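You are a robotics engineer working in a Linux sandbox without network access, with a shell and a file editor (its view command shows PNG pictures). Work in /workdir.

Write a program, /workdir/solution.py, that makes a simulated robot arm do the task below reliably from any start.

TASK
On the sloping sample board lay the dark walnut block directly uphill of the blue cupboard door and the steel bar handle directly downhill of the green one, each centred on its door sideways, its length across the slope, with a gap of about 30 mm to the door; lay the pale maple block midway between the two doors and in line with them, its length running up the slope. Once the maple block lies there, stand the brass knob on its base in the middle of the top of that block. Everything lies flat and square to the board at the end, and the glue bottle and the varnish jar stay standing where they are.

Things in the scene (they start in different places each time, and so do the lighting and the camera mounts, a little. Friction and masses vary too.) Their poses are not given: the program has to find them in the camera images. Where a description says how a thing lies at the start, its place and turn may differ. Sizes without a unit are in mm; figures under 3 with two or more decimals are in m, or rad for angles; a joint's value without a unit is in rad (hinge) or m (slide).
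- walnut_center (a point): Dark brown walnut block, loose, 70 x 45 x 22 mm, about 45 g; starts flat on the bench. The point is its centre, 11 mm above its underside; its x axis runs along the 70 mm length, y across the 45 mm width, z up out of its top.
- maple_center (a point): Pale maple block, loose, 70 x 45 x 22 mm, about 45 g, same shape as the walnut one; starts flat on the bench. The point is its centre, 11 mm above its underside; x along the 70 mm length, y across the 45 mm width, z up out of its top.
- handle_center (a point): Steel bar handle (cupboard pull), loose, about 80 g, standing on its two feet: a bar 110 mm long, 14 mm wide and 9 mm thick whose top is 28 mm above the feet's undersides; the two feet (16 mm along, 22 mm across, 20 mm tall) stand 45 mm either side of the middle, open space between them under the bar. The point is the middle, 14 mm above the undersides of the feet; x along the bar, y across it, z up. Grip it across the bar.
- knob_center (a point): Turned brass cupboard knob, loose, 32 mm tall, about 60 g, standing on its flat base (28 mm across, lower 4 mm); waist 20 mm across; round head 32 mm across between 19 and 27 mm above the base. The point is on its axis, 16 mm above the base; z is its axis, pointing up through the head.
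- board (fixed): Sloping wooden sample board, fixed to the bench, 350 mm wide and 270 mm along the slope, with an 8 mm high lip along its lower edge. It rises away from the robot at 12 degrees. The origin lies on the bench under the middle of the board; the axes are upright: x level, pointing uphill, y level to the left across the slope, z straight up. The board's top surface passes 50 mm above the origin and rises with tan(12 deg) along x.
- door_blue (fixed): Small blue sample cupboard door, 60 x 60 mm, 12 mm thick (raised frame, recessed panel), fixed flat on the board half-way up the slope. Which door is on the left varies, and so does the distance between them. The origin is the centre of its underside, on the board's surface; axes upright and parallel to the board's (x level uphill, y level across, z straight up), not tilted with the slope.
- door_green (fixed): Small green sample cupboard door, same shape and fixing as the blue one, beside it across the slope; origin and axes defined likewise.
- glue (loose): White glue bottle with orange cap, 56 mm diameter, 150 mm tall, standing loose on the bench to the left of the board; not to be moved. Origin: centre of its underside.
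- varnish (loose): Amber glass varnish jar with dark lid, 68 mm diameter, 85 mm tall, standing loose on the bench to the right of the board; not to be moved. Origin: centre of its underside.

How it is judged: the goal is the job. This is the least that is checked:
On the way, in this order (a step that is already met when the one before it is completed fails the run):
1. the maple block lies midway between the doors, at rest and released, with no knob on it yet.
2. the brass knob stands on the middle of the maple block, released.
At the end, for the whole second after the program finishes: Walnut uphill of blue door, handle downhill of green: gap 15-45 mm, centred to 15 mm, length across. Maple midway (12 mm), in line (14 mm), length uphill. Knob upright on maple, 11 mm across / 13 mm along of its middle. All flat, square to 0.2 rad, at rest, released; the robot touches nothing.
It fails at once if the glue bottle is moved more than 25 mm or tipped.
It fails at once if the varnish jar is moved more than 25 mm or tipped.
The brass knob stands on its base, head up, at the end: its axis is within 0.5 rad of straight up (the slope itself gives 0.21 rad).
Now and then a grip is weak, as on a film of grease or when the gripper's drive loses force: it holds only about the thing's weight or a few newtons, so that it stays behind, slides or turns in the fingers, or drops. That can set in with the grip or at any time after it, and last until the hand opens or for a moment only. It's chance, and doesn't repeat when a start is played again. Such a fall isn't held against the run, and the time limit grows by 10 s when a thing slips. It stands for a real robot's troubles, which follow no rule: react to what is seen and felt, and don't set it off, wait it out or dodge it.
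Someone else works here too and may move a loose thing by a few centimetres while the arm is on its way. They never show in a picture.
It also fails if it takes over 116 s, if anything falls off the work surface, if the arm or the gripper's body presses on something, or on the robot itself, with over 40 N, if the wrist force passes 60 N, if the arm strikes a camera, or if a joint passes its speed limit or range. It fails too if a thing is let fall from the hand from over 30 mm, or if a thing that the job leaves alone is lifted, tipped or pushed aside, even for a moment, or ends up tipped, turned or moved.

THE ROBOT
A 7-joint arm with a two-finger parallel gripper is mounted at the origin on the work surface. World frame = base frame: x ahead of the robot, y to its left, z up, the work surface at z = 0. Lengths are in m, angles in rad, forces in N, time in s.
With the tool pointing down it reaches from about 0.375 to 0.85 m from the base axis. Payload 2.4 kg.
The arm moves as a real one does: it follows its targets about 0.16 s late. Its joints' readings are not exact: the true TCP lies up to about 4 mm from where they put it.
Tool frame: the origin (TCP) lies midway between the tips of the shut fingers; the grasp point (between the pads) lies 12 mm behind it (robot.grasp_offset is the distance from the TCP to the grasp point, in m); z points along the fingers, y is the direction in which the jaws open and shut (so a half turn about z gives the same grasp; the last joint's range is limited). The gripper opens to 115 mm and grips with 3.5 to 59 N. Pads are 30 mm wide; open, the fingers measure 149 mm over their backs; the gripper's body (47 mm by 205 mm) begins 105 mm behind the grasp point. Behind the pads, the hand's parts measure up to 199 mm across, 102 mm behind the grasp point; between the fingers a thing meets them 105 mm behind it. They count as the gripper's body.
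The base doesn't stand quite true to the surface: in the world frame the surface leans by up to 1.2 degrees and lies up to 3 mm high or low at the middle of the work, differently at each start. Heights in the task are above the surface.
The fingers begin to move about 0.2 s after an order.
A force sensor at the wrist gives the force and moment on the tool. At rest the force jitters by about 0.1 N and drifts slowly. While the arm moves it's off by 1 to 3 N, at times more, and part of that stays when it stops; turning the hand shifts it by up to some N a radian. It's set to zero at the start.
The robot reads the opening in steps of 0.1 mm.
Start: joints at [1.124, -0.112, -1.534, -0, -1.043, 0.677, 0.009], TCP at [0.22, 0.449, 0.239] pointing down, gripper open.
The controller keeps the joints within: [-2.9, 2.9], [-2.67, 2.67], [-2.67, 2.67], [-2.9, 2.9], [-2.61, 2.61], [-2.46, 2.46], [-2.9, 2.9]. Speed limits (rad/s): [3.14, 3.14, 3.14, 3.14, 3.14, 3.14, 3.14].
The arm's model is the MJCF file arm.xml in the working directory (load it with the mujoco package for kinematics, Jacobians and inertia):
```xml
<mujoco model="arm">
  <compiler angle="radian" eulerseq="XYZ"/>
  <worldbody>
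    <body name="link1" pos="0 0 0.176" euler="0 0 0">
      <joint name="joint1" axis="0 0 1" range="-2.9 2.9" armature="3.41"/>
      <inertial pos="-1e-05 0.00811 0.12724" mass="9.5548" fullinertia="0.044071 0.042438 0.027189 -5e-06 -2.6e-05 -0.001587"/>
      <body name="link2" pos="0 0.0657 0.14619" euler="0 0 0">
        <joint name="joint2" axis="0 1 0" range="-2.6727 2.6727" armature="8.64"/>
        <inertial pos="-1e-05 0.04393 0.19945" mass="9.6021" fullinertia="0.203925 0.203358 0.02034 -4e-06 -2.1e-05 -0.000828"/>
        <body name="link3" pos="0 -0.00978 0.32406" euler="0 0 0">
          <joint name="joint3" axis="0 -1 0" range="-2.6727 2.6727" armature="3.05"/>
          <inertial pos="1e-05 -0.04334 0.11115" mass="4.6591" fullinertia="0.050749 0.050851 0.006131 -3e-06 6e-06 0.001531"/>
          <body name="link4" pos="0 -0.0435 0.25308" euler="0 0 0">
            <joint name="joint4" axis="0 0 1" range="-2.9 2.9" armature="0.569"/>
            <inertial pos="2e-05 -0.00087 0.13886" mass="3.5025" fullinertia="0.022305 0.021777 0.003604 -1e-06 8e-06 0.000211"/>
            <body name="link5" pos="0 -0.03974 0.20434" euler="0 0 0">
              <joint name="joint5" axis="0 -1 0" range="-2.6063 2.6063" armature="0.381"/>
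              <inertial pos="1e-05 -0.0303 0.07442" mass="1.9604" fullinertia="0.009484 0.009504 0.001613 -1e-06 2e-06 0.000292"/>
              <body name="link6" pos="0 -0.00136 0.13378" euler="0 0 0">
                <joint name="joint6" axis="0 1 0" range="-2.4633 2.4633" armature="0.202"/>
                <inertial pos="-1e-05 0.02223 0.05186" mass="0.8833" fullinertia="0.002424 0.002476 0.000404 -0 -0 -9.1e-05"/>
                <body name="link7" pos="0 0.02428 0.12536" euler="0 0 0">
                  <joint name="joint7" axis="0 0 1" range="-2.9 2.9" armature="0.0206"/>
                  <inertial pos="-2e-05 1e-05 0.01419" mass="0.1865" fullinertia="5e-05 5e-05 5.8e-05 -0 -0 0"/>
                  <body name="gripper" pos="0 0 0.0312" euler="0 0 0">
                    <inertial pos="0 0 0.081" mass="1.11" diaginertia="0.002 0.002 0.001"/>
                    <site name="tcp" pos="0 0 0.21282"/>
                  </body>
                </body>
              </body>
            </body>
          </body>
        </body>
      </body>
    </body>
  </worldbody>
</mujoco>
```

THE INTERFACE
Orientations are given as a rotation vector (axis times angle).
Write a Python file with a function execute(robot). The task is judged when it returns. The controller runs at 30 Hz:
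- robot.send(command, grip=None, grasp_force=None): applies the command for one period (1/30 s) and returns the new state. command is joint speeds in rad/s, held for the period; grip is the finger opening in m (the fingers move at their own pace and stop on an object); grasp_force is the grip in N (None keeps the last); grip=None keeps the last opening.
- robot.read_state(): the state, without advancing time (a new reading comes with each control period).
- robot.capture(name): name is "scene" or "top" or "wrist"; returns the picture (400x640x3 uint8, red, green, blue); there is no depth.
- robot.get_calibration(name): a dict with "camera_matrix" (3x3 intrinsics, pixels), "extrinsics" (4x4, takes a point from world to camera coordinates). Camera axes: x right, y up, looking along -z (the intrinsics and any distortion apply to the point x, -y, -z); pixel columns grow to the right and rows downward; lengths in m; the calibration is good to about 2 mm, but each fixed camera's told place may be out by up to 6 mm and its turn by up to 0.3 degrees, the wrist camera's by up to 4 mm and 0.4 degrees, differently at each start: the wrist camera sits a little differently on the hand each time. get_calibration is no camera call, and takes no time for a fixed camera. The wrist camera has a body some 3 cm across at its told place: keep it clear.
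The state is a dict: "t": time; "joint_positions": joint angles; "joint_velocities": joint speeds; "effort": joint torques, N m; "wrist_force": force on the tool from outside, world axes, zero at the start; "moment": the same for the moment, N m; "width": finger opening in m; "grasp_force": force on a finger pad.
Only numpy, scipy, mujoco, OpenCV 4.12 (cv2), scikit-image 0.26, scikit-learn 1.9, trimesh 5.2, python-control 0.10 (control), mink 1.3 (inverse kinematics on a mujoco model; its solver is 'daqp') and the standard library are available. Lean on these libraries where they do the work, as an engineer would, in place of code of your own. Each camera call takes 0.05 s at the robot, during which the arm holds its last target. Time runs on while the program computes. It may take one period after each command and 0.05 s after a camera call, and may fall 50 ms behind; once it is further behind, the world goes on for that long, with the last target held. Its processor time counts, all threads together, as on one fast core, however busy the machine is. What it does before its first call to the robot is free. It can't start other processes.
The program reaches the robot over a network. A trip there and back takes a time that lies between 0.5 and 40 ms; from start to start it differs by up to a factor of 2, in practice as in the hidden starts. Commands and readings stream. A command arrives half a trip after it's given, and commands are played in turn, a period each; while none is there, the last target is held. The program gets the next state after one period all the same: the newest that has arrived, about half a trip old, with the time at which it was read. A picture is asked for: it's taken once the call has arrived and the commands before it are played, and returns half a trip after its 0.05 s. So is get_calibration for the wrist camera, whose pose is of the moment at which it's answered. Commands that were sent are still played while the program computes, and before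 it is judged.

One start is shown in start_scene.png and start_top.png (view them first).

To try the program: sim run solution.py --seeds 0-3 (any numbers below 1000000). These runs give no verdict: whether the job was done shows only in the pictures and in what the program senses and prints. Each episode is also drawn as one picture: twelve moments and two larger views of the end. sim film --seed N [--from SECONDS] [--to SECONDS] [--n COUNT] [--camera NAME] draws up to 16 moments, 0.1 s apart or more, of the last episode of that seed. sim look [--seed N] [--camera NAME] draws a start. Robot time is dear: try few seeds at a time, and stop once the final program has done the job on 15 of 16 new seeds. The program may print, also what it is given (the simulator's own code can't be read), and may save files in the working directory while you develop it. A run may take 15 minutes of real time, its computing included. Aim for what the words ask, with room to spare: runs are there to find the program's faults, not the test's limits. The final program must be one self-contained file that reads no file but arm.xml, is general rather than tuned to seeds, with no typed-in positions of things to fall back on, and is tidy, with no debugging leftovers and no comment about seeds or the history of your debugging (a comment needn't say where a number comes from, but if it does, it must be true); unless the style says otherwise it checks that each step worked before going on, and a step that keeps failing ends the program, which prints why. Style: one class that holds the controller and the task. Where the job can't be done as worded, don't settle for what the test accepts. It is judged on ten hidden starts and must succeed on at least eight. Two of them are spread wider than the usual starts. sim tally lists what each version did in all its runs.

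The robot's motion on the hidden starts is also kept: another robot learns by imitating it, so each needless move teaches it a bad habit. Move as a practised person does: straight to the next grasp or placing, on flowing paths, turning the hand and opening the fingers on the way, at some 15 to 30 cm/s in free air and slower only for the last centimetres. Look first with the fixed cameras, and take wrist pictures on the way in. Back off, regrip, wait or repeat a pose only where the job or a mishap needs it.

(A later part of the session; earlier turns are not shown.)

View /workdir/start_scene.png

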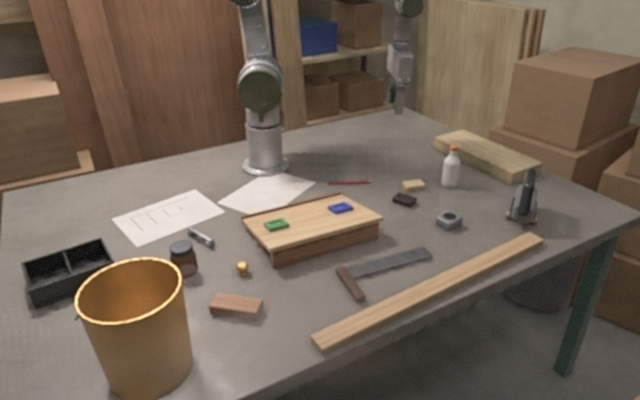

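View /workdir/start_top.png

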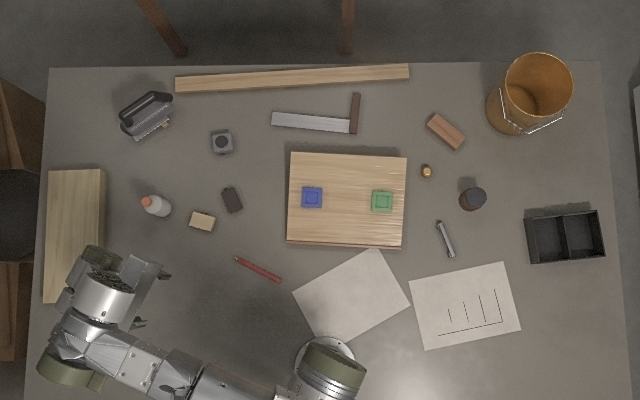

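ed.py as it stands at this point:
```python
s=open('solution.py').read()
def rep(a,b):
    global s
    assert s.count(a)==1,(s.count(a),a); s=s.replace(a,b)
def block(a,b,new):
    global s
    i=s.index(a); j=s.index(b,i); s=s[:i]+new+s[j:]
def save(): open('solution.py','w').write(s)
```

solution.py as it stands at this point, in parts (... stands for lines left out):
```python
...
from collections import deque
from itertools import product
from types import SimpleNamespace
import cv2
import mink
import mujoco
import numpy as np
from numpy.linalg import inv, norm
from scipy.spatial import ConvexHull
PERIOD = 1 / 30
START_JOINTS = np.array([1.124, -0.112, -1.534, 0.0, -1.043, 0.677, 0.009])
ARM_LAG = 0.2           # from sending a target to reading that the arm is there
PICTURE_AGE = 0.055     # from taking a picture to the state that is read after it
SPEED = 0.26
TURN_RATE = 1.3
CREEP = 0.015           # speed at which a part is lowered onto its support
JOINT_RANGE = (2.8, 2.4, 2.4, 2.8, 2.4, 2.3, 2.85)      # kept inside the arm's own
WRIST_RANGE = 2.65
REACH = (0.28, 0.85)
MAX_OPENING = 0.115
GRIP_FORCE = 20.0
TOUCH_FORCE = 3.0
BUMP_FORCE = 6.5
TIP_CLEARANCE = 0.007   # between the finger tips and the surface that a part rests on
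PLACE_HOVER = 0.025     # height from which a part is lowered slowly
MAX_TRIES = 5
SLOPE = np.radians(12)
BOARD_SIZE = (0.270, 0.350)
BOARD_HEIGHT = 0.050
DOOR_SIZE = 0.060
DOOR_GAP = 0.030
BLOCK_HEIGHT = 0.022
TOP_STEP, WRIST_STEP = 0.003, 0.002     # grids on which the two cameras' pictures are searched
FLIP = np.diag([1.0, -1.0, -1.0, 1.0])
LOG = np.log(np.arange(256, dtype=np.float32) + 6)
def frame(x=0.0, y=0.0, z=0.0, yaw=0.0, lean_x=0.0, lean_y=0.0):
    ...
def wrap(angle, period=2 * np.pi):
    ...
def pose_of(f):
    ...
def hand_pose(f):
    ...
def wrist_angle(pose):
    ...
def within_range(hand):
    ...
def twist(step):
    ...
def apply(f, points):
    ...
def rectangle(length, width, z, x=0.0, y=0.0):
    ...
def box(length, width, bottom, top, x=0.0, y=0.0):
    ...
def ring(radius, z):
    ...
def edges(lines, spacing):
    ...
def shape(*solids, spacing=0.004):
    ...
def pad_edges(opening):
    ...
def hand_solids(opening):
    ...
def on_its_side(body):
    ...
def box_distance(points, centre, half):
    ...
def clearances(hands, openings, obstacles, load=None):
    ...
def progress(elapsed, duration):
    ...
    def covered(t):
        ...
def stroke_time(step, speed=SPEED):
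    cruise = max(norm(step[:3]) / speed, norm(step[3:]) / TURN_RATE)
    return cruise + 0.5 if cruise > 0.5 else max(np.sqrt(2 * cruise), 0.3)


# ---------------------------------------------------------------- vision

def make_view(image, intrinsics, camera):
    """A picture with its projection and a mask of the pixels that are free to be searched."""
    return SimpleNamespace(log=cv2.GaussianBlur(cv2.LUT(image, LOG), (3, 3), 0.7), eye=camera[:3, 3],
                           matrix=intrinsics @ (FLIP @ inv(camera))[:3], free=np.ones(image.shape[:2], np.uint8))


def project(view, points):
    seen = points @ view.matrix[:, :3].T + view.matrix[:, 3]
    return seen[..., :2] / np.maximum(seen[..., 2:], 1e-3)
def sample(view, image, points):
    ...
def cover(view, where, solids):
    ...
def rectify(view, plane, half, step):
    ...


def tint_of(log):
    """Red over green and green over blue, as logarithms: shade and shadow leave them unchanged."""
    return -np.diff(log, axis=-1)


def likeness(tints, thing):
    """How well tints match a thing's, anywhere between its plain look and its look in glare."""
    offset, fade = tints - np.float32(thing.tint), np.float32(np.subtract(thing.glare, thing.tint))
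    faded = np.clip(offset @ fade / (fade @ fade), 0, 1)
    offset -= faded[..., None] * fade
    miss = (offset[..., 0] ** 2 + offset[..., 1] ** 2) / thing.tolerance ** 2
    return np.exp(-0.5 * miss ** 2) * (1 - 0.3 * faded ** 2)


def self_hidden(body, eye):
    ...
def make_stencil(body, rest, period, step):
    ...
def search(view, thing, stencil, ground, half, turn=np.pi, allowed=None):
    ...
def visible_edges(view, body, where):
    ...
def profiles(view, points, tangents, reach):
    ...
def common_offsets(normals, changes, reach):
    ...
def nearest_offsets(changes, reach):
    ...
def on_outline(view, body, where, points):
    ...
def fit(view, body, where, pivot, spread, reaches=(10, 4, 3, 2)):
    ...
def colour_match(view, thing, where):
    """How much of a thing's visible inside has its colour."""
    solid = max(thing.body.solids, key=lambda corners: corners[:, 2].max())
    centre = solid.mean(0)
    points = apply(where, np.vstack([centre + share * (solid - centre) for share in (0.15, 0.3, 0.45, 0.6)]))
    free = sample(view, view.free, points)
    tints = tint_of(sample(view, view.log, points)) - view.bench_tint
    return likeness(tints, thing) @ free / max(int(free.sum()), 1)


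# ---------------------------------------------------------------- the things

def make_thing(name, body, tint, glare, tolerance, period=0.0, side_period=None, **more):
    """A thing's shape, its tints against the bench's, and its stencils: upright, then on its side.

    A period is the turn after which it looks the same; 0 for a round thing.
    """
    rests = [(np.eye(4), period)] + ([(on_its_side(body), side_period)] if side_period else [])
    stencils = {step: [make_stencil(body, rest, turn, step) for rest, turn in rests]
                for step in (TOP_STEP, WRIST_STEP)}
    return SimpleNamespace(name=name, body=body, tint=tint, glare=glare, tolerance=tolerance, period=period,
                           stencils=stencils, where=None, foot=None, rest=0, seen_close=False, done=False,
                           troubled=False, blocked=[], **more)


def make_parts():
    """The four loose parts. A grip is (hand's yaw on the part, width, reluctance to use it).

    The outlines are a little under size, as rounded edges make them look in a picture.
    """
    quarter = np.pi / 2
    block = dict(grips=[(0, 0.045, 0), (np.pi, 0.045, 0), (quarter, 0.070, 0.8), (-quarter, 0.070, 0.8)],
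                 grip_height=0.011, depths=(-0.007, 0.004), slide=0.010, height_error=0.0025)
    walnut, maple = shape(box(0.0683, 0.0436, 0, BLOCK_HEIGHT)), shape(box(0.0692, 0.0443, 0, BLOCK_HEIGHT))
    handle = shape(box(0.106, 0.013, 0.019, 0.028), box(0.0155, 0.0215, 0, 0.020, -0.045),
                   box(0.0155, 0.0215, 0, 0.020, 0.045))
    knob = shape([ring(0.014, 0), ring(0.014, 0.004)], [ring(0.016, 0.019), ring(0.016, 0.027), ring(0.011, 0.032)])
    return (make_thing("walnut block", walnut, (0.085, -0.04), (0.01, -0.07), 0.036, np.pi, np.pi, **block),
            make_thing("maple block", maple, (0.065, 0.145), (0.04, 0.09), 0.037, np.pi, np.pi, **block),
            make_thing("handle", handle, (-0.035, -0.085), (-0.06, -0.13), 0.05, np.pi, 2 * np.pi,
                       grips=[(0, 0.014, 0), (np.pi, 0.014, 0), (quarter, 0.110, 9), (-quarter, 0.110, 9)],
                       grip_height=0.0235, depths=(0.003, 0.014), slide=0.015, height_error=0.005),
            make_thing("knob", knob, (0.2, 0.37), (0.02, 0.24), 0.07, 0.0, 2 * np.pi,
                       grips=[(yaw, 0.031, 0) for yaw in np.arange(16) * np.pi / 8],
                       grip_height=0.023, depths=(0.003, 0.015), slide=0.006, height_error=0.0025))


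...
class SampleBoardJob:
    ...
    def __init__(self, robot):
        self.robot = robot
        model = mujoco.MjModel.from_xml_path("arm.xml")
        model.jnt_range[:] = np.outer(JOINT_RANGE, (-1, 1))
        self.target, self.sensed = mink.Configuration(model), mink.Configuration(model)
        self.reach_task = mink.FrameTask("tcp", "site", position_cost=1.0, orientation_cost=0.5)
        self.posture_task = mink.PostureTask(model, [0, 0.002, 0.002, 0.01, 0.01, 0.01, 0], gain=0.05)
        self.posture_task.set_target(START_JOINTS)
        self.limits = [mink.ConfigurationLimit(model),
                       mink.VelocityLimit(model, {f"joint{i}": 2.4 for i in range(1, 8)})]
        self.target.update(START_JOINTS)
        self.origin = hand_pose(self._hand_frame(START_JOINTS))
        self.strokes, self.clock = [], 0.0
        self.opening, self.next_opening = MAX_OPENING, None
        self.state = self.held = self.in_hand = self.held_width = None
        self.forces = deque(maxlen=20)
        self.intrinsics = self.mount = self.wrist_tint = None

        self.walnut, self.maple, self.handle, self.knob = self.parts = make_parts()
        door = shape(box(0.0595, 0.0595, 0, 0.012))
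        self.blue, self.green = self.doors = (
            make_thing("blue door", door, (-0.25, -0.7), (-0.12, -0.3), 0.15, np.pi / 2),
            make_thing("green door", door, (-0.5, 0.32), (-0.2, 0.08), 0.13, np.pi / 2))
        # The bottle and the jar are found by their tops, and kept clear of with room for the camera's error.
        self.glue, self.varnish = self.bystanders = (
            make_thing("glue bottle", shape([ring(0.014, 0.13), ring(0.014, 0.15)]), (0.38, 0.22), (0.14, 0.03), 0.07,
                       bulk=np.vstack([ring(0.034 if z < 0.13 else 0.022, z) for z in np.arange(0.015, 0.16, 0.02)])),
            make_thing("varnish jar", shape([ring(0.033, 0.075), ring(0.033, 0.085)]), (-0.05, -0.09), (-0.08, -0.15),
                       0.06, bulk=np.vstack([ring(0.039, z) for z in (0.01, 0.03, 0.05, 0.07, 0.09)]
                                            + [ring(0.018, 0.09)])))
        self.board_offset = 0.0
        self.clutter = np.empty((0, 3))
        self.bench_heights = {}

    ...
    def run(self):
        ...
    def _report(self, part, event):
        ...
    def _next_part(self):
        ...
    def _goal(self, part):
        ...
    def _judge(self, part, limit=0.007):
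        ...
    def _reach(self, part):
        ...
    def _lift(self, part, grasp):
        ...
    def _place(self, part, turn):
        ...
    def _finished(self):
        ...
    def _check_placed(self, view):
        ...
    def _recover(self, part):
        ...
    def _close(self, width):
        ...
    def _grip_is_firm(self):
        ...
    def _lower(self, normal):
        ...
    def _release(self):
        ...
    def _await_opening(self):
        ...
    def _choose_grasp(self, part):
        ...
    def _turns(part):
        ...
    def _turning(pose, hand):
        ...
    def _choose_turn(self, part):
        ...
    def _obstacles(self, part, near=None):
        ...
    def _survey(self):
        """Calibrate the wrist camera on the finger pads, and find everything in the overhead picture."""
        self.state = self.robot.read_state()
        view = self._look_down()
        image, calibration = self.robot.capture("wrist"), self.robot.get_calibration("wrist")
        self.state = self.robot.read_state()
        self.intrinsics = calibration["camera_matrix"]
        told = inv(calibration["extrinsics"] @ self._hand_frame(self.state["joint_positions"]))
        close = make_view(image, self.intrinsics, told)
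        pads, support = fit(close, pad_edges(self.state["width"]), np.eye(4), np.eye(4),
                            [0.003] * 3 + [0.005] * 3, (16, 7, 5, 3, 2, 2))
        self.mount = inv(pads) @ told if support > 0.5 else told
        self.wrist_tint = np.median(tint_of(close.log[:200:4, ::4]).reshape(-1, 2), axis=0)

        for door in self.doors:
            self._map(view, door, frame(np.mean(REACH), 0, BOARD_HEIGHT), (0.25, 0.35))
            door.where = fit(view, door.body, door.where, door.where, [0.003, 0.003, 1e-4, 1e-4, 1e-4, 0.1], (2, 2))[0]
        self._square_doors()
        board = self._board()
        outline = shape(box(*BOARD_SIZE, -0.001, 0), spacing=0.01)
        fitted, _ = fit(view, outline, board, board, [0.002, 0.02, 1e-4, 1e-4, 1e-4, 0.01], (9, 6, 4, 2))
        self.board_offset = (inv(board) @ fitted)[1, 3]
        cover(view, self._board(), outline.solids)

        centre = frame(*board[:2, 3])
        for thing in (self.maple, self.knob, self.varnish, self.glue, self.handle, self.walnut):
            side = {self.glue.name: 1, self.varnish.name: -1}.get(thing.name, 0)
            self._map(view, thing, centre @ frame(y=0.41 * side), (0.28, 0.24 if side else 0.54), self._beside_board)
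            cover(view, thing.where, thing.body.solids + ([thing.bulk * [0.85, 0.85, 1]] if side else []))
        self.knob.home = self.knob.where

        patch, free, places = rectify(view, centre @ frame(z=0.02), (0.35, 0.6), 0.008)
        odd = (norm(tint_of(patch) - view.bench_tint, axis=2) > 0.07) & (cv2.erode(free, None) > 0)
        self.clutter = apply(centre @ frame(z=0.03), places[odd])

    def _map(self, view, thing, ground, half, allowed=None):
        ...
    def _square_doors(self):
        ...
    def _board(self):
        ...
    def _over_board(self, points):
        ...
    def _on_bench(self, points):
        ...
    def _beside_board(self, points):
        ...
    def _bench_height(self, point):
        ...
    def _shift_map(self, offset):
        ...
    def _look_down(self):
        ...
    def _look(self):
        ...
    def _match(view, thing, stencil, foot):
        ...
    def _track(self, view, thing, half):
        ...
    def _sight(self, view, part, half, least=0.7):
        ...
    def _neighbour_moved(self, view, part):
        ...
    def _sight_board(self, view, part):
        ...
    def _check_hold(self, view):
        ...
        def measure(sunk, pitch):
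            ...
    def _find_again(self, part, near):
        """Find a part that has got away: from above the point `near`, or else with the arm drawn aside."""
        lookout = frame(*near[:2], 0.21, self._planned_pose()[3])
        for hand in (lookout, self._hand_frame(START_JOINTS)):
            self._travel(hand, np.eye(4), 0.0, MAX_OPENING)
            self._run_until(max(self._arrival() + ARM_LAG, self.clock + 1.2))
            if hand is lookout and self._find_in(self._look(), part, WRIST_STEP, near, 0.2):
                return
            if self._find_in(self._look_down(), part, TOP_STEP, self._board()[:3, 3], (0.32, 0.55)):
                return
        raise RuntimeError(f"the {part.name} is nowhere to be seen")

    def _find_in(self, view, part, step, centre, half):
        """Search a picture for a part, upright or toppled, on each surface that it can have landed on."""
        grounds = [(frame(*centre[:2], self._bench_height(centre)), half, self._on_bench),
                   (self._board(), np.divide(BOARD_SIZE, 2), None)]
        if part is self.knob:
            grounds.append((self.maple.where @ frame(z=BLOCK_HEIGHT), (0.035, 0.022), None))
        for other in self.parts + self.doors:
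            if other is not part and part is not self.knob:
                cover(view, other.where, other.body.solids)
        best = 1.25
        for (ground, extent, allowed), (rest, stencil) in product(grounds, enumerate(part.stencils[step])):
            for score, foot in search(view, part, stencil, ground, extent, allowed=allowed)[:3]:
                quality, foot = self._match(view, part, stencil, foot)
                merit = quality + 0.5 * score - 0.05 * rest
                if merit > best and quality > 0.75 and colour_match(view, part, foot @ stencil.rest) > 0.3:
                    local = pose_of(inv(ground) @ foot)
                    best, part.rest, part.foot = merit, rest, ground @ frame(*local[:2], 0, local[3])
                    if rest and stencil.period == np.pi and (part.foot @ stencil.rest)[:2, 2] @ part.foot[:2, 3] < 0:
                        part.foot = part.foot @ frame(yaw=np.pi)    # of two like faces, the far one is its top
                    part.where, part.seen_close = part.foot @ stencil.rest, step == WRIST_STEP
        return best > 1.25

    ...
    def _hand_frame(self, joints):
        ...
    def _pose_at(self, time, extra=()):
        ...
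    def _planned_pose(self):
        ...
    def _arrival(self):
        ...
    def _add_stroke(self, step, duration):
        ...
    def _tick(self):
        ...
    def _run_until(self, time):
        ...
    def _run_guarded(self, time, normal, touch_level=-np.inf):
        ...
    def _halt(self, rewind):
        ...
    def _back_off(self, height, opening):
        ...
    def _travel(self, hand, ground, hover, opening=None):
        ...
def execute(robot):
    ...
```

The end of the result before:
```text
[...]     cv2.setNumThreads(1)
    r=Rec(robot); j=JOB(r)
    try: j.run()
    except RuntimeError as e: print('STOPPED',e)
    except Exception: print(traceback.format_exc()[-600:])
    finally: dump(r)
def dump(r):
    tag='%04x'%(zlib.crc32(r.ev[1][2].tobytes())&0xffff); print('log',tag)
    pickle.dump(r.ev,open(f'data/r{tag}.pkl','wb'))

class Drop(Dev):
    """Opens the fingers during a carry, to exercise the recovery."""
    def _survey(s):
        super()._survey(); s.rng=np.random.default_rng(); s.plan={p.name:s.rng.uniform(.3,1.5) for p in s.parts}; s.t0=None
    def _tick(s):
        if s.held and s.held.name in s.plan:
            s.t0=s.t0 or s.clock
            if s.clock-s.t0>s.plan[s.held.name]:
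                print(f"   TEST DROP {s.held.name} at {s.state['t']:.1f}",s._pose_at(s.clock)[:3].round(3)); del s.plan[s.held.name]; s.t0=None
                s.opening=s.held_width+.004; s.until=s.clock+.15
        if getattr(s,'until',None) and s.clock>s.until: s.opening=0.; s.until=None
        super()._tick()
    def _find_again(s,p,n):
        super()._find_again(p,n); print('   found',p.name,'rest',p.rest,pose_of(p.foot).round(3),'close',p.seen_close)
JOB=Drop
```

```bash
cd /workdir && cat -n solution.py | sed -n '286,332p;802,884p'; cat t8.py | head -50; cat t10.py | head -50
```

```text
   286	
   287	
   288	def search(view, thing, stencil, ground, half, turn=np.pi, allowed=None):
   289	    """Score and foot frame of a stencil's best place at each turn, best first, near the frame `ground`."""
   290	    step, radius = stencil.step, stencil.radius
   291	    patch, free, places = rectify(view, ground @ frame(z=stencil.height), np.add(half, radius * step), step)
   292	    tints = cv2.GaussianBlur(tint_of(patch), (3, 3), 0.7) - view.bench_tint
   293	    dx, dy = (cv2.Scharr(patch, -1, *order, scale=1 / 32) for order in ((1, 0), (0, 1)))
   294	    xx, yy, xy = (cv2.transform(a * b, np.ones((1, 3))) for a, b in ((dx, dx), (dy, dy), (dx, dy)))
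   295	    energy = xx + yy + 0.0015
   296	    features = np.dstack([likeness(tints, thing), (xx - yy) / energy, 2 * xy / energy]) * free[..., None]
   297	    places = places[radius:-radius, radius:-radius]
   298	    mask = None if allowed is None else np.uint8(allowed(apply(ground, places)))
   299	    found = []
   300	    for yaw, template in stencil.templates.items():
   301	        if min(yaw, stencil.period - yaw) <= turn:
   302	            _, score, _, (column, row) = cv2.minMaxLoc(cv2.matchTemplate(features, template, cv2.TM_CCORR), mask)
   303	            found.append((score, ground @ frame(*places[row, column], yaw)))
   304	    return sorted(found, key=lambda match: -match[0])
   305	
   306	
   307	def visible_edges(view, body, where):
   308	    """The edge points in sight, their directions, and their share of those that face the camera."""
   309	    facing = ~self_hidden(body, apply(inv(where), view.eye))
   310	    points = apply(where, body.points)
   311	    keep = facing & (sample(view, view.free, points) > 0)
   312	    return points[keep], body.tangents[keep] @ where[:3, :3].T, keep.sum() / max(facing.sum(), 1)
   313	
   314	
   315	def profiles(view, points, tangents, reach):
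   316	    """The normals of projected edges, and the change of colour at each pixel step along them."""
   317	    pixels = project(view, points)
   318	    along = project(view, points + 1e-3 * tangents) - pixels
   319	    along /= norm(along, axis=1, keepdims=True) + 1e-9
   320	    normals = along[:, ::-1] * [-1, 1]
   321	    grid = np.float32(pixels[:, None, None] + np.array([-1.5, 0, 1.5])[:, None, None] * along[:, None, None]
   322	                      + np.arange(-reach - 1.5, reach + 2)[:, None] * normals[:, None, None])
   323	    colour = cv2.remap(view.log, grid.reshape(len(points), -1, 2), None, cv2.INTER_LINEAR,
   324	                       borderMode=cv2.BORDER_REPLICATE).reshape(len(points), 3, -1, 3).mean(1)
   325	    return normals, np.diff(colour, axis=1)
   326	
   327	
   328	def common_offsets(normals, changes, reach):
   329	    """Offsets along the normals from the one shift in the picture that puts most points on edges."""
   330	    contrast, recolour = norm(changes, axis=2), norm(tint_of(changes), axis=2)
   331	    votes = cv2.blur(contrast / (contrast + 0.06) + recolour / (recolour + 0.02), (3, 1))
   332	    shifts = np.mgrid[-reach:reach + 1, -reach:reach + 1].reshape(2, -1)
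   802	            raise RuntimeError(f"the {thing.name} is not to be seen from above")
   803	
   804	    def _square_doors(self):
   805	        """Give both doors the board's axes: x up the slope, y along the line between them."""
   806	        across = self.blue.where[:2, 3] - self.green.where[:2, 3]
   807	        axes = frame(yaw=wrap(np.arctan2(-across[0], across[1]), np.pi)) @ frame(lean_y=-SLOPE)
   808	        for door in self.doors:
   809	            door.where = door.foot = frame(*door.where[:3, 3]) @ axes
   810	
   811	    def _board(self):
   812	        return (self.blue.where + self.green.where) / 2 @ frame(y=self.board_offset)
   813	
   814	    def _over_board(self, points):
   815	        return np.all(abs(apply(inv(self._board()), points)[..., :2]) < np.divide(BOARD_SIZE, 2), axis=-1)
   816	
   817	    def _on_bench(self, points):
   818	        """Which points lie off the board, in front of the robot and within its reach."""
   819	        distance = norm(points[..., :2], axis=-1)
   820	        return (~self._over_board(points) & (distance > REACH[0]) & (distance < REACH[1])
   821	                & (points[..., 0] > 0.5 * abs(points[..., 1])))
   822	
   823	    def _beside_board(self, points):
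   824	        return self._on_bench(points) & (abs(apply(inv(self._board()), points)[..., 1]) > BOARD_SIZE[1] / 2)
   825	
   826	    def _bench_height(self, point):
   827	        """Height of the leaning bench: a plane through the heights measured so far, else level."""
   828	        centre = self._board()[:2, 3]
   829	        rows = [np.r_[1, place[:2] - centre, place[2]] / error for place, error in self.bench_heights.values()]
   830	        system = np.vstack([np.c_[np.diag([1 / 0.003, 1 / 0.012, 1 / 0.012]), np.zeros(3)], *rows])
   831	        return np.linalg.lstsq(system[:, :3], system[:, 3])[0] @ np.r_[1, point[:2] - centre]
   832	
   833	    def _shift_map(self, offset):
   834	        """Correct what only the overhead camera has seen by an error found in that camera's map."""
   835	        shift = frame(*offset[:2])
   836	        for thing in self.parts + self.doors + self.bystanders:
   837	            if not thing.seen_close:
   838	                thing.where, thing.foot = shift @ thing.where, shift @ thing.foot
   839	        self.clutter = apply(shift, self.clutter)
   840	
   841	    # ------------------------------------------------------------ looking
   842	
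   843	    def _look_down(self):
   844	        image, calibration = self.robot.capture("top"), self.robot.get_calibration("top")
   845	        view = make_view(image, calibration["camera_matrix"], inv(calibration["extrinsics"]))
   846	        patch = rectify(view, frame(np.mean(REACH)), (0.25, 0.6), 0.01)[0]
   847	        view.bench_tint = np.median(tint_of(patch).reshape(-1, 2), axis=0)
   848	        return view
   849	
   850	    def _look(self):
   851	        """A wrist picture, with the hand's frame at the moment it was taken and the fingers masked out."""
   852	        self._tick()
   853	        before = self.state
   854	        image = self.robot.capture("wrist")
   855	        self.state = after = self.robot.read_state()
   856	        span = max(after["t"] - before["t"], PICTURE_AGE)
   857	        joints = after["joint_positions"] - (after["joint_positions"] - before["joint_positions"]) * PICTURE_AGE / span
   858	        hand = self._hand_frame(joints)
   859	        view = make_view(image, self.intrinsics, hand @ self.mount)
   860	        view.hand, view.bench_tint = hand, self.wrist_tint
   861	        cover(view, hand, hand_solids(after["width"]))
   862	        return view
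   863	
   864	    @staticmethod
   865	    def _match(view, thing, stencil, foot):
   866	        """Fit a thing from a guess of its foot frame. Returns how convincing that is, and the frame."""
   867	        where, support = fit(view, thing.body, foot @ stencil.rest, foot, [0.01, 0.01, 0.007, 0.01, 0.01, 0.08])
   868	        share = visible_edges(view, thing.body, where)[2]
   869	        quality = (support + 0.35 * colour_match(view, thing, where)) * min(1, share / 0.45)
   870	        return quality, where @ inv(stencil.rest)
   871	
   872	    def _track(self, view, thing, half):
   873	        """The best match of a thing: where it was last seen or, failing that, within `half` of there."""
   874	        stencil, best = thing.stencils[WRIST_STEP][thing.rest], (0.0, thing.foot)
   875	        if thing.seen_close:
   876	            best = self._match(view, thing, stencil, thing.foot)
   877	        for turn in (0.15, np.pi):
   878	            if best[0] > 0.9:
   879	                break
   880	            match = self._match(view, thing, stencil, search(view, thing, stencil, thing.foot, half, turn)[0][1])
   881	            if match[0] > max(best[0] + 0.15, 0.8 * thing.done):
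   882	                best = match
   883	        return best
   884	
import solution as S, pickle, numpy as np, cv2, time
from solution import *
np.set_printoptions(precision=3,suppress=True,linewidth=200)
cv2.setNumThreads(1)
P=[pickle.load(open(f'data/p{k}.pkl','rb')) for k in range(12)]
D=P+[dict(P[0],top=cv2.imread(f'looks/t{s}.png')[...,::-1].copy()) for s in range(100,160)]
class Fake:
    def __init__(s,p): s.p=p
    def read_state(s): return s.p['state2']
    def capture(s,n): return s.p[n]
    def get_calibration(s,n): return s.p[n+'_cal']
o=[]
for k,p in enumerate(D):
    j=SampleBoardJob(Fake(p)); t0=time.time(); j._survey(); t1=time.time()-t0; txt=''
    im=p['top'][...,::-1].copy(); v=j._look_down()
    for u in project(v,j.clutter): im[int(np.clip(u[1],0,399)),int(np.clip(u[0],0,639))]=(255,0,0)
    for th in j.parts+j.doors+j.bystanders:
        for u in project(v,apply(th.where,th.body.corners)): im[int(u[1]),int(u[0])]=(0,0,255)
        cv2.putText(im,th.name[0],tuple(project(v,th.where[:3,3]).astype(int)+8),0,.4,(0,255,255))
    for u in project(v,apply(j._board(),rectangle(*BOARD_SIZE,0))): cv2.circle(im,tuple(u.round().astype(int)),2,(0,0,255))
    o.append(im[60:310,100:560]); tt=0
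    for part in j.parts:
        t0=time.time(); j.strokes=[]
        g=j._choose_grasp(part); j._travel(part.where@g.hand,part.foot,g.hover,g.opening); tt=max(tt,time.time()-t0)
        if g.cost>2 or g.key[1] or g.key[2] or g.key[0][2]: txt+=f' {part.name[:3]} w{g.width} o{g.opening:.3f} p{g.key[1]:.2f} s{g.key[2]} c{g.cost:.1f} T{j._arrival():.1f};'
    print(k,f'{t1:.2f} {tt:.3f} off {j.board_offset*1e3:.0f}',txt)
for j in range(3): cv2.imwrite(f'm{j}.png',np.vstack([np.hstack(o[j*24+i:j*24+i+4]) for i in range(0,24,4)]))
from show import *
import time
np.set_printoptions(precision=1,suppress=True,linewidth=200)
cv2.setNumThreads(1)
rng=np.random.default_rng(0)
for tag in sys.argv[1:]:
    L=looks(tag); 
    # reference poses with the time span in which they hold
    R=[]
    for n in TH:
        ms=[(l.st['t'],q,F) for l in L for m,q,F in l.m if m==n and q>.8]
        ht=[l.st['t'] for l in L if l.held==n]
        if 'door' in n: spans=[(0,99)]
        else: spans=[(0,ht[0]-.1),(ht[1]+.1,ht[2]-.1 if len(ht)>2 else 44)]
        for a,b in spans:
            c=[(q,F) for t,q,F in ms if a<=t<=b]
            if not c: c=[(q,F) for l in L for m,q,F in l.m if m==n and a<l.st['t']<b][:1]
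            F=max(c,key=lambda x:x[0])[1].copy(); F[:3,3]=np.median([f[:3,3] for _,f in c],0); R.append((n,a,b,F))
    for n,a,b,F in R:
        th=TH[n]; res=[]; T=[]
        for l in L:
            if not a<=l.st['t']<=b: continue
            v=view(l)
            if l.held: cover(v,l.hand@l.in_hand,TH[l.held].body.solids)
            if visible_edges(v,th.body,F)[2]<.55: continue
            for close in(1,1,0,0):
                th.seen_close=close; d=rng.uniform(-1,1,4)*([.004,.004,.003,.04] if close else [.015,.015,.005,.08]); th.foot=F@frame(*d); th.rest=0
                t0=time.time(); q,G=J._track(v,th,.022 if 'door' in n else .05); T.append(time.time()-t0); e=pose_of(inv(F)@G)
                res.append((q,norm(e[:2])*1e3,e[2]*1e3,l.st['t'],close))
        r=np.array(res); bad=r[(r[:,0]<.7)|(r[:,1]>4.5)]
        print(tag,n.ljust(13),len(r),'q',np.percentile(r[:,0],[0,10,50])*100,'xy',np.percentile(r[:,1],[50,90,100]),'z',np.percentile(r[:,2],[0,50,100]),'ms',np.percentile(T,[50,100])*1e3,[(round(x[0],2),round(x[1]),round(x[3],1),int(x[4])) for x in bad.tolist()][:6])
    for l in L:
        if l.held:
            v=view(l); th=TH[l.held]; pivot=l.hand@frame(z=.012)
            w,s=fit(v,th.body,l.hand@l.in_hand,pivot,[0.004, 0.001, 0.004, 0.005, 0.06, 0.01])
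            e=inv(pivot)@w@inv(l.hand@l.in_hand)@pivot
            print('   held',l.held,round(l.st['t'],1),e[:3,3]*1e3,cv2.Rodrigues(e[:3,:3])[0].ravel()*1e3,round(s,2),round(visible_edges(v,th.body,w)[2],2))
```

```bash
cd /workdir && cp solution.py sol_bak.py && python - <<'E'
from ed import *
block('''    def _map(self, view''','''    def _square_doors''','''    def _map(self, view, thing, ground, half, allowed=None):
        """Place a thing on the map: of the best two places for its stencil, the one that its shape fits better."""
        stencil, merits = thing.stencils[TOP_STEP][0], []
        for _ in range(2):
            score, foot = search(view, thing, stencil, ground, half, allowed=allowed)[0]
            quality = self._match(view, thing, stencil, foot)[0]
            merits.append((score + quality, foot))
            if allowed is None or quality > 0.95:
                break
            allowed = lambda points, others=allowed: others(points) & (norm(points - foot[:3, 3], axis=-1) > 0.05)
        merit, thing.foot = max(merits, key=lambda entry: entry[0])
        thing.where = thing.foot
        if merit < 1.1:
            raise RuntimeError(f"the {thing.name} is not to be seen from above")

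''')
save()
E
cat > t18.py <<'E'
from solution import *
import pickle,glob,multiprocessing as mp,sys
cv2.setNumThreads(1)
P0=pickle.load(open('data/p0.pkl','rb'))
class Fake:
    def __init__(s,p): s.p=p
    def read_state(s): return s.p['state2']
    def capture(s,n): return s.p[n]
    def get_calibration(s,n): return s.p[n+'_cal']
K=[((.2,.37),(.02,.24),.07),((.2,.37),(.02,.24),.09),((.18,.38),(.05,.22),.075),((.17,.38),(.03,.22),.08),((.16,.42),(.08,.18),.07),((.17,.36),(.04,.23),.07)]
class T(SampleBoardJob):
    def _map(s,view,th,g,half,allowed=None):
        super()._map(view,th,g,half,allowed)
        st=th.stencils[TOP_STEP][0]
        def ev():
            a=search(view,th,st,g,half,allowed=lambda p:(allowed(p) if allowed else True)&(norm((p-th.where[:3,3])[...,:2],axis=-1)<.05))[0]; b=search(view,th,st,g,half,allowed=lambda p:(allowed(p) if allowed else True)&(norm(p-a[1][:3,3],axis=-1)>.05))[0]
            qa,qb=s._match(view,th,st,a[1])[0],s._match(view,th,st,b[1])[0]
            return a[0],b[0],qa,qb,a[0]+qa,a[0]+qa-b[0]-qb,a[0]-b[0]
        s.R.append((th.name,*ev()))
        if th is s.knob:
            for k in K:
                th.tint,th.glare,th.tolerance=k; s.R.append((str(k),*ev()))
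def job(f):
    j=T(Fake(dict(P0,top=cv2.imread(f)[...,::-1].copy()))); j.R=[]; j._survey(); return f,j.R
if __name__=='__main__':
    O=mp.Pool(4).map(job,sorted(glob.glob('looks/*.png')))
    for i in range(len(O[0][1])):
        A=np.array([R[i][1:] for f,R in O]); print(O[0][1][i][0],A.min(0).round(2),A.max(0).round(2))
E
OMP_NUM_THREADS=1 python t18.py
```

```text
blue door [1.34 0.62 0.92 0.6  2.46 0.88 0.58] [1.73 0.81 1.34 0.99 3.07 1.67 1.05]
green door [1.31 0.75 0.95 0.57 2.3  0.55 0.52] [1.66 0.87 1.34 0.99 2.95 1.37 0.83]
maple block [1.33 0.51 0.82 0.28 2.17 0.54 0.57] [1.69 0.81 1.33 0.99 3.02 2.04 1.13]
knob [0.65 0.35 0.59 0.23 1.38 0.02 0.08] [1.44 0.8  1.23 0.96 2.62 1.57 0.86]
((0.2, 0.37), (0.02, 0.24), 0.07) [0.65 0.35 0.59 0.23 1.38 0.02 0.08] [1.44 0.8  1.23 0.96 2.62 1.57 0.86]
((0.2, 0.37), (0.02, 0.24), 0.09) [0.74 0.35 0.67 0.23 1.54 0.32 0.24] [1.57 0.84 1.27 0.96 2.72 1.74 0.99]
((0.18, 0.38), (0.05, 0.22), 0.075) [0.8  0.35 0.69 0.23 1.63 0.41 0.3 ] [1.59 0.78 1.27 0.96 2.75 1.74 1.02]
((0.17, 0.38), (0.03, 0.22), 0.08) [0.8  0.35 0.66 0.23 1.62 0.33 0.29] [1.57 0.79 1.26 0.96 2.73 1.68 0.99]
((0.16, 0.42), (0.08, 0.18), 0.07) [1.06 0.35 0.71 0.23 1.99 0.53 0.56] [1.65 0.78 1.28 0.96 2.81 1.89 1.09]
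((0.17, 0.36), (0.04, 0.23), 0.07) [0.7  0.35 0.63 0.23 1.48 0.18 0.19] [1.54 0.78 1.26 0.96 2.7  1.65 0.95]
varnish jar [0.92 0.43 0.77 0.4  1.84 0.05 0.06] [1.45 0.97 1.23 1.11 2.63 1.54 0.98]
glue bottle [1.06 0.51 0.83 0.01 2.03 0.57 0.43] [1.68 0.82 1.3  0.95 2.93 1.92 1.09]
handle [0.97 0.59 0.92 0.16 1.9  0.38 0.18] [1.6  0.87 1.3  1.08 2.82 1.78 0.94]
walnut block [0.83 0.43 0.85 0.34 1.72 0.2  0.05] [1.67 1.17 1.33 1.03 3.   1.89 1.04]
```

```bash
cd /workdir && python - <<'E'
from ed import *
rep('''def make_view(image, intrinsics, camera):
    """A picture with its projection and a mask of the pixels that are free to be searched."""
    return SimpleNamespace(log=cv2.GaussianBlur(cv2.LUT(image, LOG), (3, 3), 0.7), eye=camera[:3, 3],
''','''def make_view(image, intrinsics, camera, step):
    """A picture with its projection, its search grid and a mask of the pixels that are free to be searched."""
    return SimpleNamespace(log=cv2.GaussianBlur(cv2.LUT(image, LOG), (3, 3), 0.7), eye=camera[:3, 3], step=step,
''')
rep('''def likeness(tints, thing):
    """How well tints match a thing's, anywhere between its plain look and its look in glare."""
    offset, fade = tints - np.float32(thing.tint), np.float32(np.subtract(thing.glare, thing.tint))
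''','''def likeness(tints, colour):
    """How well tints match a colour, anywhere between its plain look and its look in glare."""
    plain, glare, tolerance = colour
    offset, fade = tints - np.float32(plain), np.float32(np.subtract(glare, plain))
''')
rep("/ thing.tolerance ** 2","/ tolerance ** 2")
rep('''    features = np.dstack([likeness(tints, thing), (xx - yy) / energy, 2 * xy / energy]) * free[..., None]
''','''    features = np.dstack([likeness(tints, thing.colours[step]), (xx - yy) / energy, 2 * xy / energy]) * free[..., None]
''')
rep("return likeness(tints, thing) @ free","return likeness(tints, thing.colours[view.step]) @ free")
rep('''def make_thing(name, body, tint, glare, tolerance, period=0.0, side_period=None, **more):
    """A thing's shape, its tints against the bench's, and its stencils: upright, then on its side.

    A period is the turn after which it looks the same; 0 for a round thing.
''','''def make_thing(name, body, colour, period=0.0, side_period=None, far_colour=None, **more):
    """A thing's shape, its colour and its stencils: upright, then on its side.

    A colour is (plain tint, tint in glare, tolerance), against the bench's tint; far_colour is for the
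    overhead camera. A period is the turn after which the thing looks the same; 0 for a round one.
''')
rep('''    return SimpleNamespace(name=name, body=body, tint=tint, glare=glare, tolerance=tolerance, period=period,
                           stencils=stencils, where=None, foot=None, rest=0, seen_close=False, done=False,
                           troubled=False, blocked=[], **more)
''','''    colours = {TOP_STEP: far_colour or colour, WRIST_STEP: colour}
    return SimpleNamespace(name=name, body=body, colours=colours, period=period, stencils=stencils, where=None,
                           foot=None, rest=0, seen_close=False, done=False, troubled=False, blocked=[], **more)
''')
rep("(0.085, -0.04), (0.01, -0.07), 0.036,","((0.085, -0.04), (0.01, -0.07), 0.036),")
rep("(0.065, 0.145), (0.04, 0.09), 0.037,","((0.065, 0.145), (0.04, 0.09), 0.037),")
rep("(-0.035, -0.085), (-0.06, -0.13), 0.05,","((-0.035, -0.085), (-0.06, -0.13), 0.05),")
rep('''(0.2, 0.37), (0.02, 0.24), 0.07, 0.0, 2 * np.pi,
''','''((0.2, 0.37), (0.02, 0.24), 0.07), 0.0, 2 * np.pi,
                       far_colour=((0.16, 0.42), (0.08, 0.18), 0.07),
''')
rep("(-0.25, -0.7), (-0.12, -0.3), 0.15,","((-0.25, -0.7), (-0.12, -0.3), 0.15),")
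rep("(-0.5, 0.32), (-0.2, 0.08), 0.13,","((-0.5, 0.32), (-0.2, 0.08), 0.13),")
block('''        self.glue, self.varnish = self.bystanders''','''        self.board_offset = 0.0''','''        cap, lid = shape([ring(0.014, 0.13), ring(0.014, 0.15)]), shape([ring(0.033, 0.075), ring(0.033, 0.085)])
        bottle = [ring(0.034 if z < 0.13 else 0.022, z) for z in np.arange(0.015, 0.16, 0.02)]
        jar = [ring(0.039, z) for z in (0.01, 0.03, 0.05, 0.07, 0.09)] + [ring(0.018, 0.09)]
        self.glue, self.varnish = self.bystanders = (
            make_thing("glue bottle", cap, ((0.38, 0.22), (0.14, 0.03), 0.07), bulk=np.vstack(bottle)),
            make_thing("varnish jar", lid, ((-0.05, -0.09), (-0.08, -0.15), 0.06), bulk=np.vstack(jar)))
''')
rep("make_view(image, self.intrinsics, told)","make_view(image, self.intrinsics, told, WRIST_STEP)")
rep('inv(calibration["extrinsics"]))\n        patch','inv(calibration["extrinsics"]), TOP_STEP)\n        patch')
rep("hand @ self.mount)","hand @ self.mount, WRIST_STEP)")
rep("part, WRIST_STEP, near, 0.2)","part, near, 0.2)")
rep("part, TOP_STEP, self._board()","part, self._board()")
rep("def _find_in(self, view, part, step, centre, half)","def _find_in(self, view, part, centre, half)")
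rep("enumerate(part.stencils[step])","enumerate(part.stencils[view.step])")
rep("stencil.rest, step == WRIST_STEP","stencil.rest, view.step == WRIST_STEP")
save()
E
python - <<'E'
s=open('/workdir/t18.py').read()
s=s.replace("if th is s.knob:","if 0:").replace("a[0]-b[0]\n","a[0]-b[0],*(a[1]-g)[:2,3],*(b[1]-g)[:2,3]\n")
s+='''
    for f,R in O:
        for r in R:
            if r[6]<.35: print(f,r[0],np.round(r[1:],2))
'''
open('/workdir/t18.py','w').write(s)
E
OMP_NUM_THREADS=1 python t18.py
```

```text
blue door [ 1.34  0.62  0.92  0.6   2.46  0.88  0.58 -0.1  -0.18 -0.11 -0.2 ] [1.73 0.81 1.34 0.99 3.07 1.67 1.05 0.02 0.18 0.23 0.33]
green door [ 1.31  0.75  0.95  0.57  2.3   0.55  0.52 -0.11 -0.2  -0.1  -0.18] [1.66 0.87 1.34 0.99 2.95 1.37 0.83 0.02 0.17 0.02 0.18]
maple block [ 1.33  0.51  0.82  0.28  2.17  0.54  0.57 -0.21 -0.41 -0.22 -0.45] [1.69 0.81 1.33 0.99 3.02 2.04 1.13 0.14 0.43 0.25 0.5 ]
knob [ 1.06  0.35  0.71  0.23  1.99  0.53  0.56 -0.22 -0.44 -0.22 -0.46] [1.65 0.78 1.28 0.96 2.81 1.89 1.09 0.13 0.44 0.28 0.54]
varnish jar [ 0.92  0.43  0.77  0.4   1.84  0.05  0.06 -0.14 -0.18 -0.28 -0.24] [1.45 0.97 1.23 1.11 2.63 1.54 0.98 0.05 0.03 0.17 0.24]
glue bottle [ 1.06  0.51  0.83  0.01  2.03  0.57  0.43 -0.14 -0.03 -0.27 -0.21] [1.68 0.82 1.3  0.95 2.93 1.92 1.09 0.05 0.17 0.27 0.24]
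handle [ 0.97  0.59  0.92  0.16  1.9   0.38  0.18 -0.22 -0.45 -0.28 -0.54] [1.6  0.87 1.3  1.08 2.82 1.78 0.94 0.17 0.45 0.26 0.54]
walnut block [ 0.83  0.43  0.85  0.34  1.72  0.2   0.05 -0.22 -0.47 -0.28 -0.51] [1.67 1.17 1.33 1.03 3.   1.89 1.04 0.13 0.43 0.28 0.51]
looks/t143.png walnut block [ 1.07  0.75  0.85  0.94  1.92  0.23  0.32 -0.08 -0.41  0.22  0.34]
looks/t146.png varnish jar [ 1.32  0.93  1.03  1.11  2.35  0.32  0.4  -0.01 -0.1  -0.17 -0.22]
looks/t149.png varnish jar [ 1.    0.89  0.91  0.83  1.91  0.19  0.11 -0.04 -0.05 -0.12 -0.22]
looks/t214.png varnish jar [ 1.19  0.92  0.92  0.85  2.11  0.34  0.28 -0.02 -0.09 -0.09 -0.23]
looks/t228.png varnish jar [ 1.01  0.9   0.92  0.77  1.93  0.26  0.11 -0.07 -0.08 -0.17 -0.23]
looks/t251.png varnish jar [ 1.03  0.97  0.93  0.76  1.96  0.23  0.06 -0.05 -0.08 -0.17 -0.19]
looks/t269.png varnish jar [ 1.03  0.93  0.92  0.71  1.95  0.31  0.1   0.   -0.07 -0.1  -0.22]
looks/t270.png walnut block [1.11 0.83 0.87 0.95 1.98 0.2  0.28 0.06 0.24 0.18 0.24]
looks/t271.png walnut block [0.83 0.73 0.9  0.8  1.72 0.2  0.1  0.03 0.22 0.17 0.29]
looks/t296.png varnish jar [ 0.95  0.89  0.91  0.91  1.86  0.05  0.06 -0.1  -0.02 -0.15 -0.17]
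```

```bash
cd /workdir && python -c "
import cv2,numpy as np
cv2.imwrite('m.png',np.vstack([np.hstack([cv2.imread(f'looks/t{s}.png') for s in r]) for r in ((296,149),(251,143))]))"
```

View /workdir/m.png

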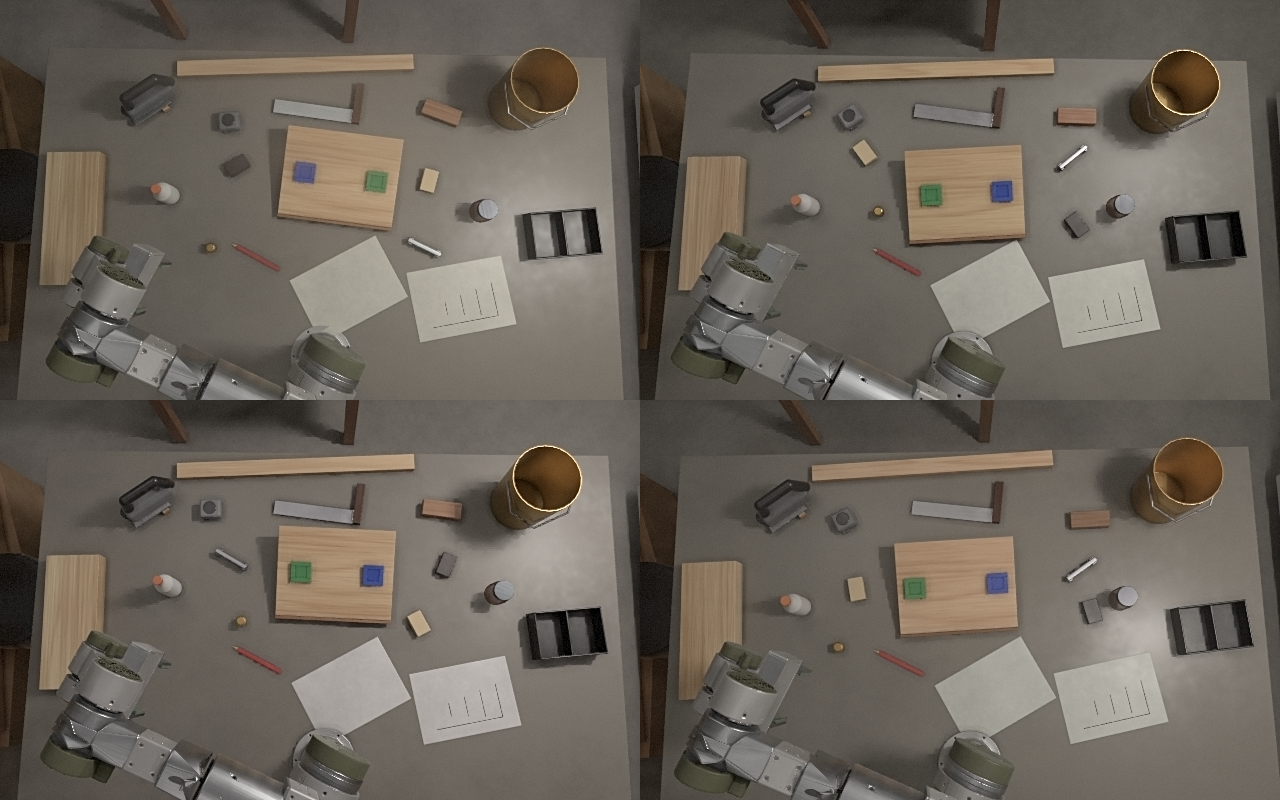

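```bash
cd /workdir && python - <<'E'
from ed import *
block('''    def _map(self, view''','''    def _square_doors''','''    def _map(self, view, thing, ground, half, allowed=None):
        """Put a thing on the map at its stencil's best place, or at the next best if its shape fits better there."""
        stencil, found = thing.stencils[TOP_STEP][0], []

        def untried(points):
            fresh = np.all([norm(points - foot[:3, 3], axis=-1) > 0.05 for _, foot in found], axis=0)
            return fresh & (allowed(points) if allowed else np.ones(points.shape[:-1], bool))

        for _ in range(2):
            score, foot = search(view, thing, stencil, ground, half, allowed=untried)[0]
            quality = self._match(view, thing, stencil, foot)[0]
            found.append((score + quality, foot))
            if quality > 0.95:
                break
        merit, thing.foot = max(found, key=lambda entry: entry[0])
        thing.where = thing.foot
        if merit < 1.2:
            raise RuntimeError(f"the {thing.name} is not to be seen from above")

''')
save()
E
OMP_NUM_THREADS=1 python t18.py | head -9; awk 'length>120{print FILENAME": "FNR}' solution.py; python -m pyflakes solution.py; OMP_NUM_THREADS=1 python t8.py | head -12; cat solution.py devtail.py droptail.py > drop.py; sim run drop.py --seeds 24-25
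```

```text
blue door [ 1.34  0.62  0.92  0.6   2.46  0.88  0.58 -0.1  -0.18 -0.11 -0.2 ] [1.73 0.81 1.34 0.99 3.07 1.67 1.05 0.02 0.18 0.23 0.33]
green door [ 1.31  0.75  0.95  0.57  2.3   0.55  0.52 -0.11 -0.2  -0.1  -0.18] [1.66 0.87 1.34 0.99 2.95 1.37 0.83 0.02 0.17 0.02 0.18]
maple block [ 1.33  0.51  0.82  0.28  2.17  0.54  0.57 -0.21 -0.41 -0.22 -0.45] [1.69 0.81 1.33 0.99 3.02 2.04 1.13 0.14 0.43 0.25 0.5 ]
knob [ 1.06  0.35  0.71  0.23  1.99  0.53  0.56 -0.22 -0.44 -0.22 -0.46] [1.65 0.78 1.28 0.96 2.81 1.89 1.09 0.13 0.44 0.28 0.54]
varnish jar [ 0.92  0.43  0.77  0.4   1.84  0.05  0.06 -0.14 -0.18 -0.28 -0.24] [1.45 0.97 1.23 1.11 2.63 1.54 0.98 0.05 0.03 0.17 0.24]
glue bottle [ 1.06  0.51  0.83  0.01  2.03  0.57  0.43 -0.14 -0.03 -0.27 -0.21] [1.68 0.82 1.3  0.95 2.93 1.92 1.09 0.05 0.17 0.27 0.24]
handle [ 0.97  0.59  0.92  0.16  1.9   0.38  0.18 -0.22 -0.45 -0.28 -0.54] [1.6  0.87 1.3  1.08 2.82 1.78 0.94 0.17 0.45 0.26 0.54]
walnut block [ 0.83  0.43  0.85  0.34  1.72  0.2   0.05 -0.22 -0.47 -0.28 -0.51] [1.67 1.17 1.33 1.03 3.   1.89 1.04 0.13 0.43 0.28 0.51]
looks/t143.png walnut block [ 1.07  0.75  0.85  0.94  1.92  0.23  0.32 -0.08 -0.41  0.22  0.34]
0 1.03 0.033 off -13 
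1 1.01 0.039 off -5 
2 1.08 0.048 off 10  wal w0.07 o0.096 p0.00 s0 c1.2 T2.0; map w0.045 o0.071 p-0.26 s0 c1.2 T2.6;
3 1.06 0.034 off 6  han w0.014 o0.040 p0.52 s0 c1.7 T2.4;
4 1.09 0.035 off 2 
5 1.04 0.033 off -3 
6 0.98 0.033 off -5 
7 1.00 0.034 off 2 
8 0.98 0.034 off 0  han w0.014 o0.040 p0.00 s-0.015 c0.9 T4.1;
9 0.99 0.033 off -5 
10 1.23 0.034 off -2  wal w0.045 o0.071 p0.00 s0.01 c1.3 T2.1;
11 0.97 0.036 off -10 
seed 24: ran (28.68 s, 3.5 s of it while the program computed)
  peaks (forces smoothed over 0.04 s; joint_speed as a share of its limit): {'wrist_N': 15.66, 'joint_speed': 0.36}; upsets: ['maple was moved 35 mm at 1.5 s']
  printed:
       grasp maple block [3.142 0.045 0.   ] pitch 0.00 slide 0 open 0.071 cost 0.49
       grasp maple block [3.142 0.045 0.   ] pitch 0.00 slide 0 open 0.071 cost 0.21
       TEST DROP maple block at 5.5 [0.427 0.125 0.111]
    6.1 s, maple block: it slipped out of the fingers
       found maple block rest 0 [ 0.432  0.078  0.037  0.277 -0.    -0.209] close True
       grasp maple block [3.142 0.045 0.   ] pitch 0.00 slide 0 open 0.071 cost 0.25
    14.6 s, maple block: put down 1.0 mm, -0.6 mm and 0.00 rad off its place
       grasp handle [0.    0.014 0.   ] pitch 0.00 slide 0 open 0.040 cost 0.67
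       TEST DROP handle at 19.5 [ 0.405 -0.152  0.104]
    20.0 s, handle: it slipped out of the fingers
    STOPPED the handle is nowhere to be seen
    log 37b1
seed 25: ran (67.83 s, 2.84 s of it while the program computed)
  peaks (forces smoothed over 0.04 s; joint_speed as a share of its limit): {'wrist_N': 21.64, 'joint_speed': 0.57}
  printed:
       grasp handle [3.142 0.014 0.   ] pitch 0.00 slide 0 open 0.040 cost 1.10
       TEST DROP handle at 5.6 [0.419 0.273 0.063]
    6.1 s, handle: it slipped out of the fingers
       grasp handle [3.142 0.014 0.   ] pitch 0.00 slide 0 open 0.040 cost 0.77
    14.5 s, handle: put down 0.1 mm, -0.4 mm and -0.01 rad off its place
       grasp walnut block [3.142 0.045 0.   ] pitch 0.00 slide 0 open 0.071 cost 1.30
       TEST DROP walnut block at 19.6 [0.566 0.178 0.129]
    20.1 s, walnut block: it slipped out of the fingers
       found walnut block rest 0 [ 0.557  0.139  0.062  0.808 -0.007 -0.209] close True
       grasp walnut block [3.142 0.045 0.   ] pitch 0.00 slide 0 open 0.071 cost 0.46
    28.7 s, walnut block: put down 0.7 mm, 1.7 mm and 0.00 rad off its place
       grasp maple block [0.    0.045 0.   ] pitch 0.00 slide 0 open 0.071 cost 0.89
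       TEST DROP maple block at 33.7 [ 0.439 -0.16   0.114]
    34.2 s, maple block: it slipped out of the fingers
       found maple block rest 0 [ 0.417 -0.11   0.035  2.791 -0.009 -0.209] close True
       grasp maple block [0.    0.045 0.   ] pitch 0.00 slide 0 open 0.071 cost 0.27
    42.9 s, maple block: put down 0.9 mm, 0.4 mm and 0.00 rad off its place
       grasp knob [3.142 0.031 0.   ] pitch 0.00 slide 0 open 0.057 cost 0.02
       TEST DROP knob at 48.3 [ 0.501 -0.121  0.136]
    48.8 s, knob: it slipped out of the fingers
       found knob rest 1 [ 0.392  0.007  0.029  0.449 -0.008 -0.209] close True
       grasp maple block [0.    0.045 0.   ] pitch 0.00 slide 0 open 0.071 cost 0.21
    56.5 s, maple block: put down 1.3 mm, -0.1 mm and 0.00 rad off its place
       grasp knob [1.571 0.031 0.   ] pitch 0.79 slide 0.006 open 0.057 cost 7.72
    65.2 s, knob: put down 1.2 mm, 1.9 mm and 0.00 rad off its place
    66.5 s: all four parts are in place
    log 4d15
seed 24 drawn, picture: /workdir/pics/film_34_24.png
seed 25 drawn, picture: /workdir/pics/film_34_25.png
2 run
```

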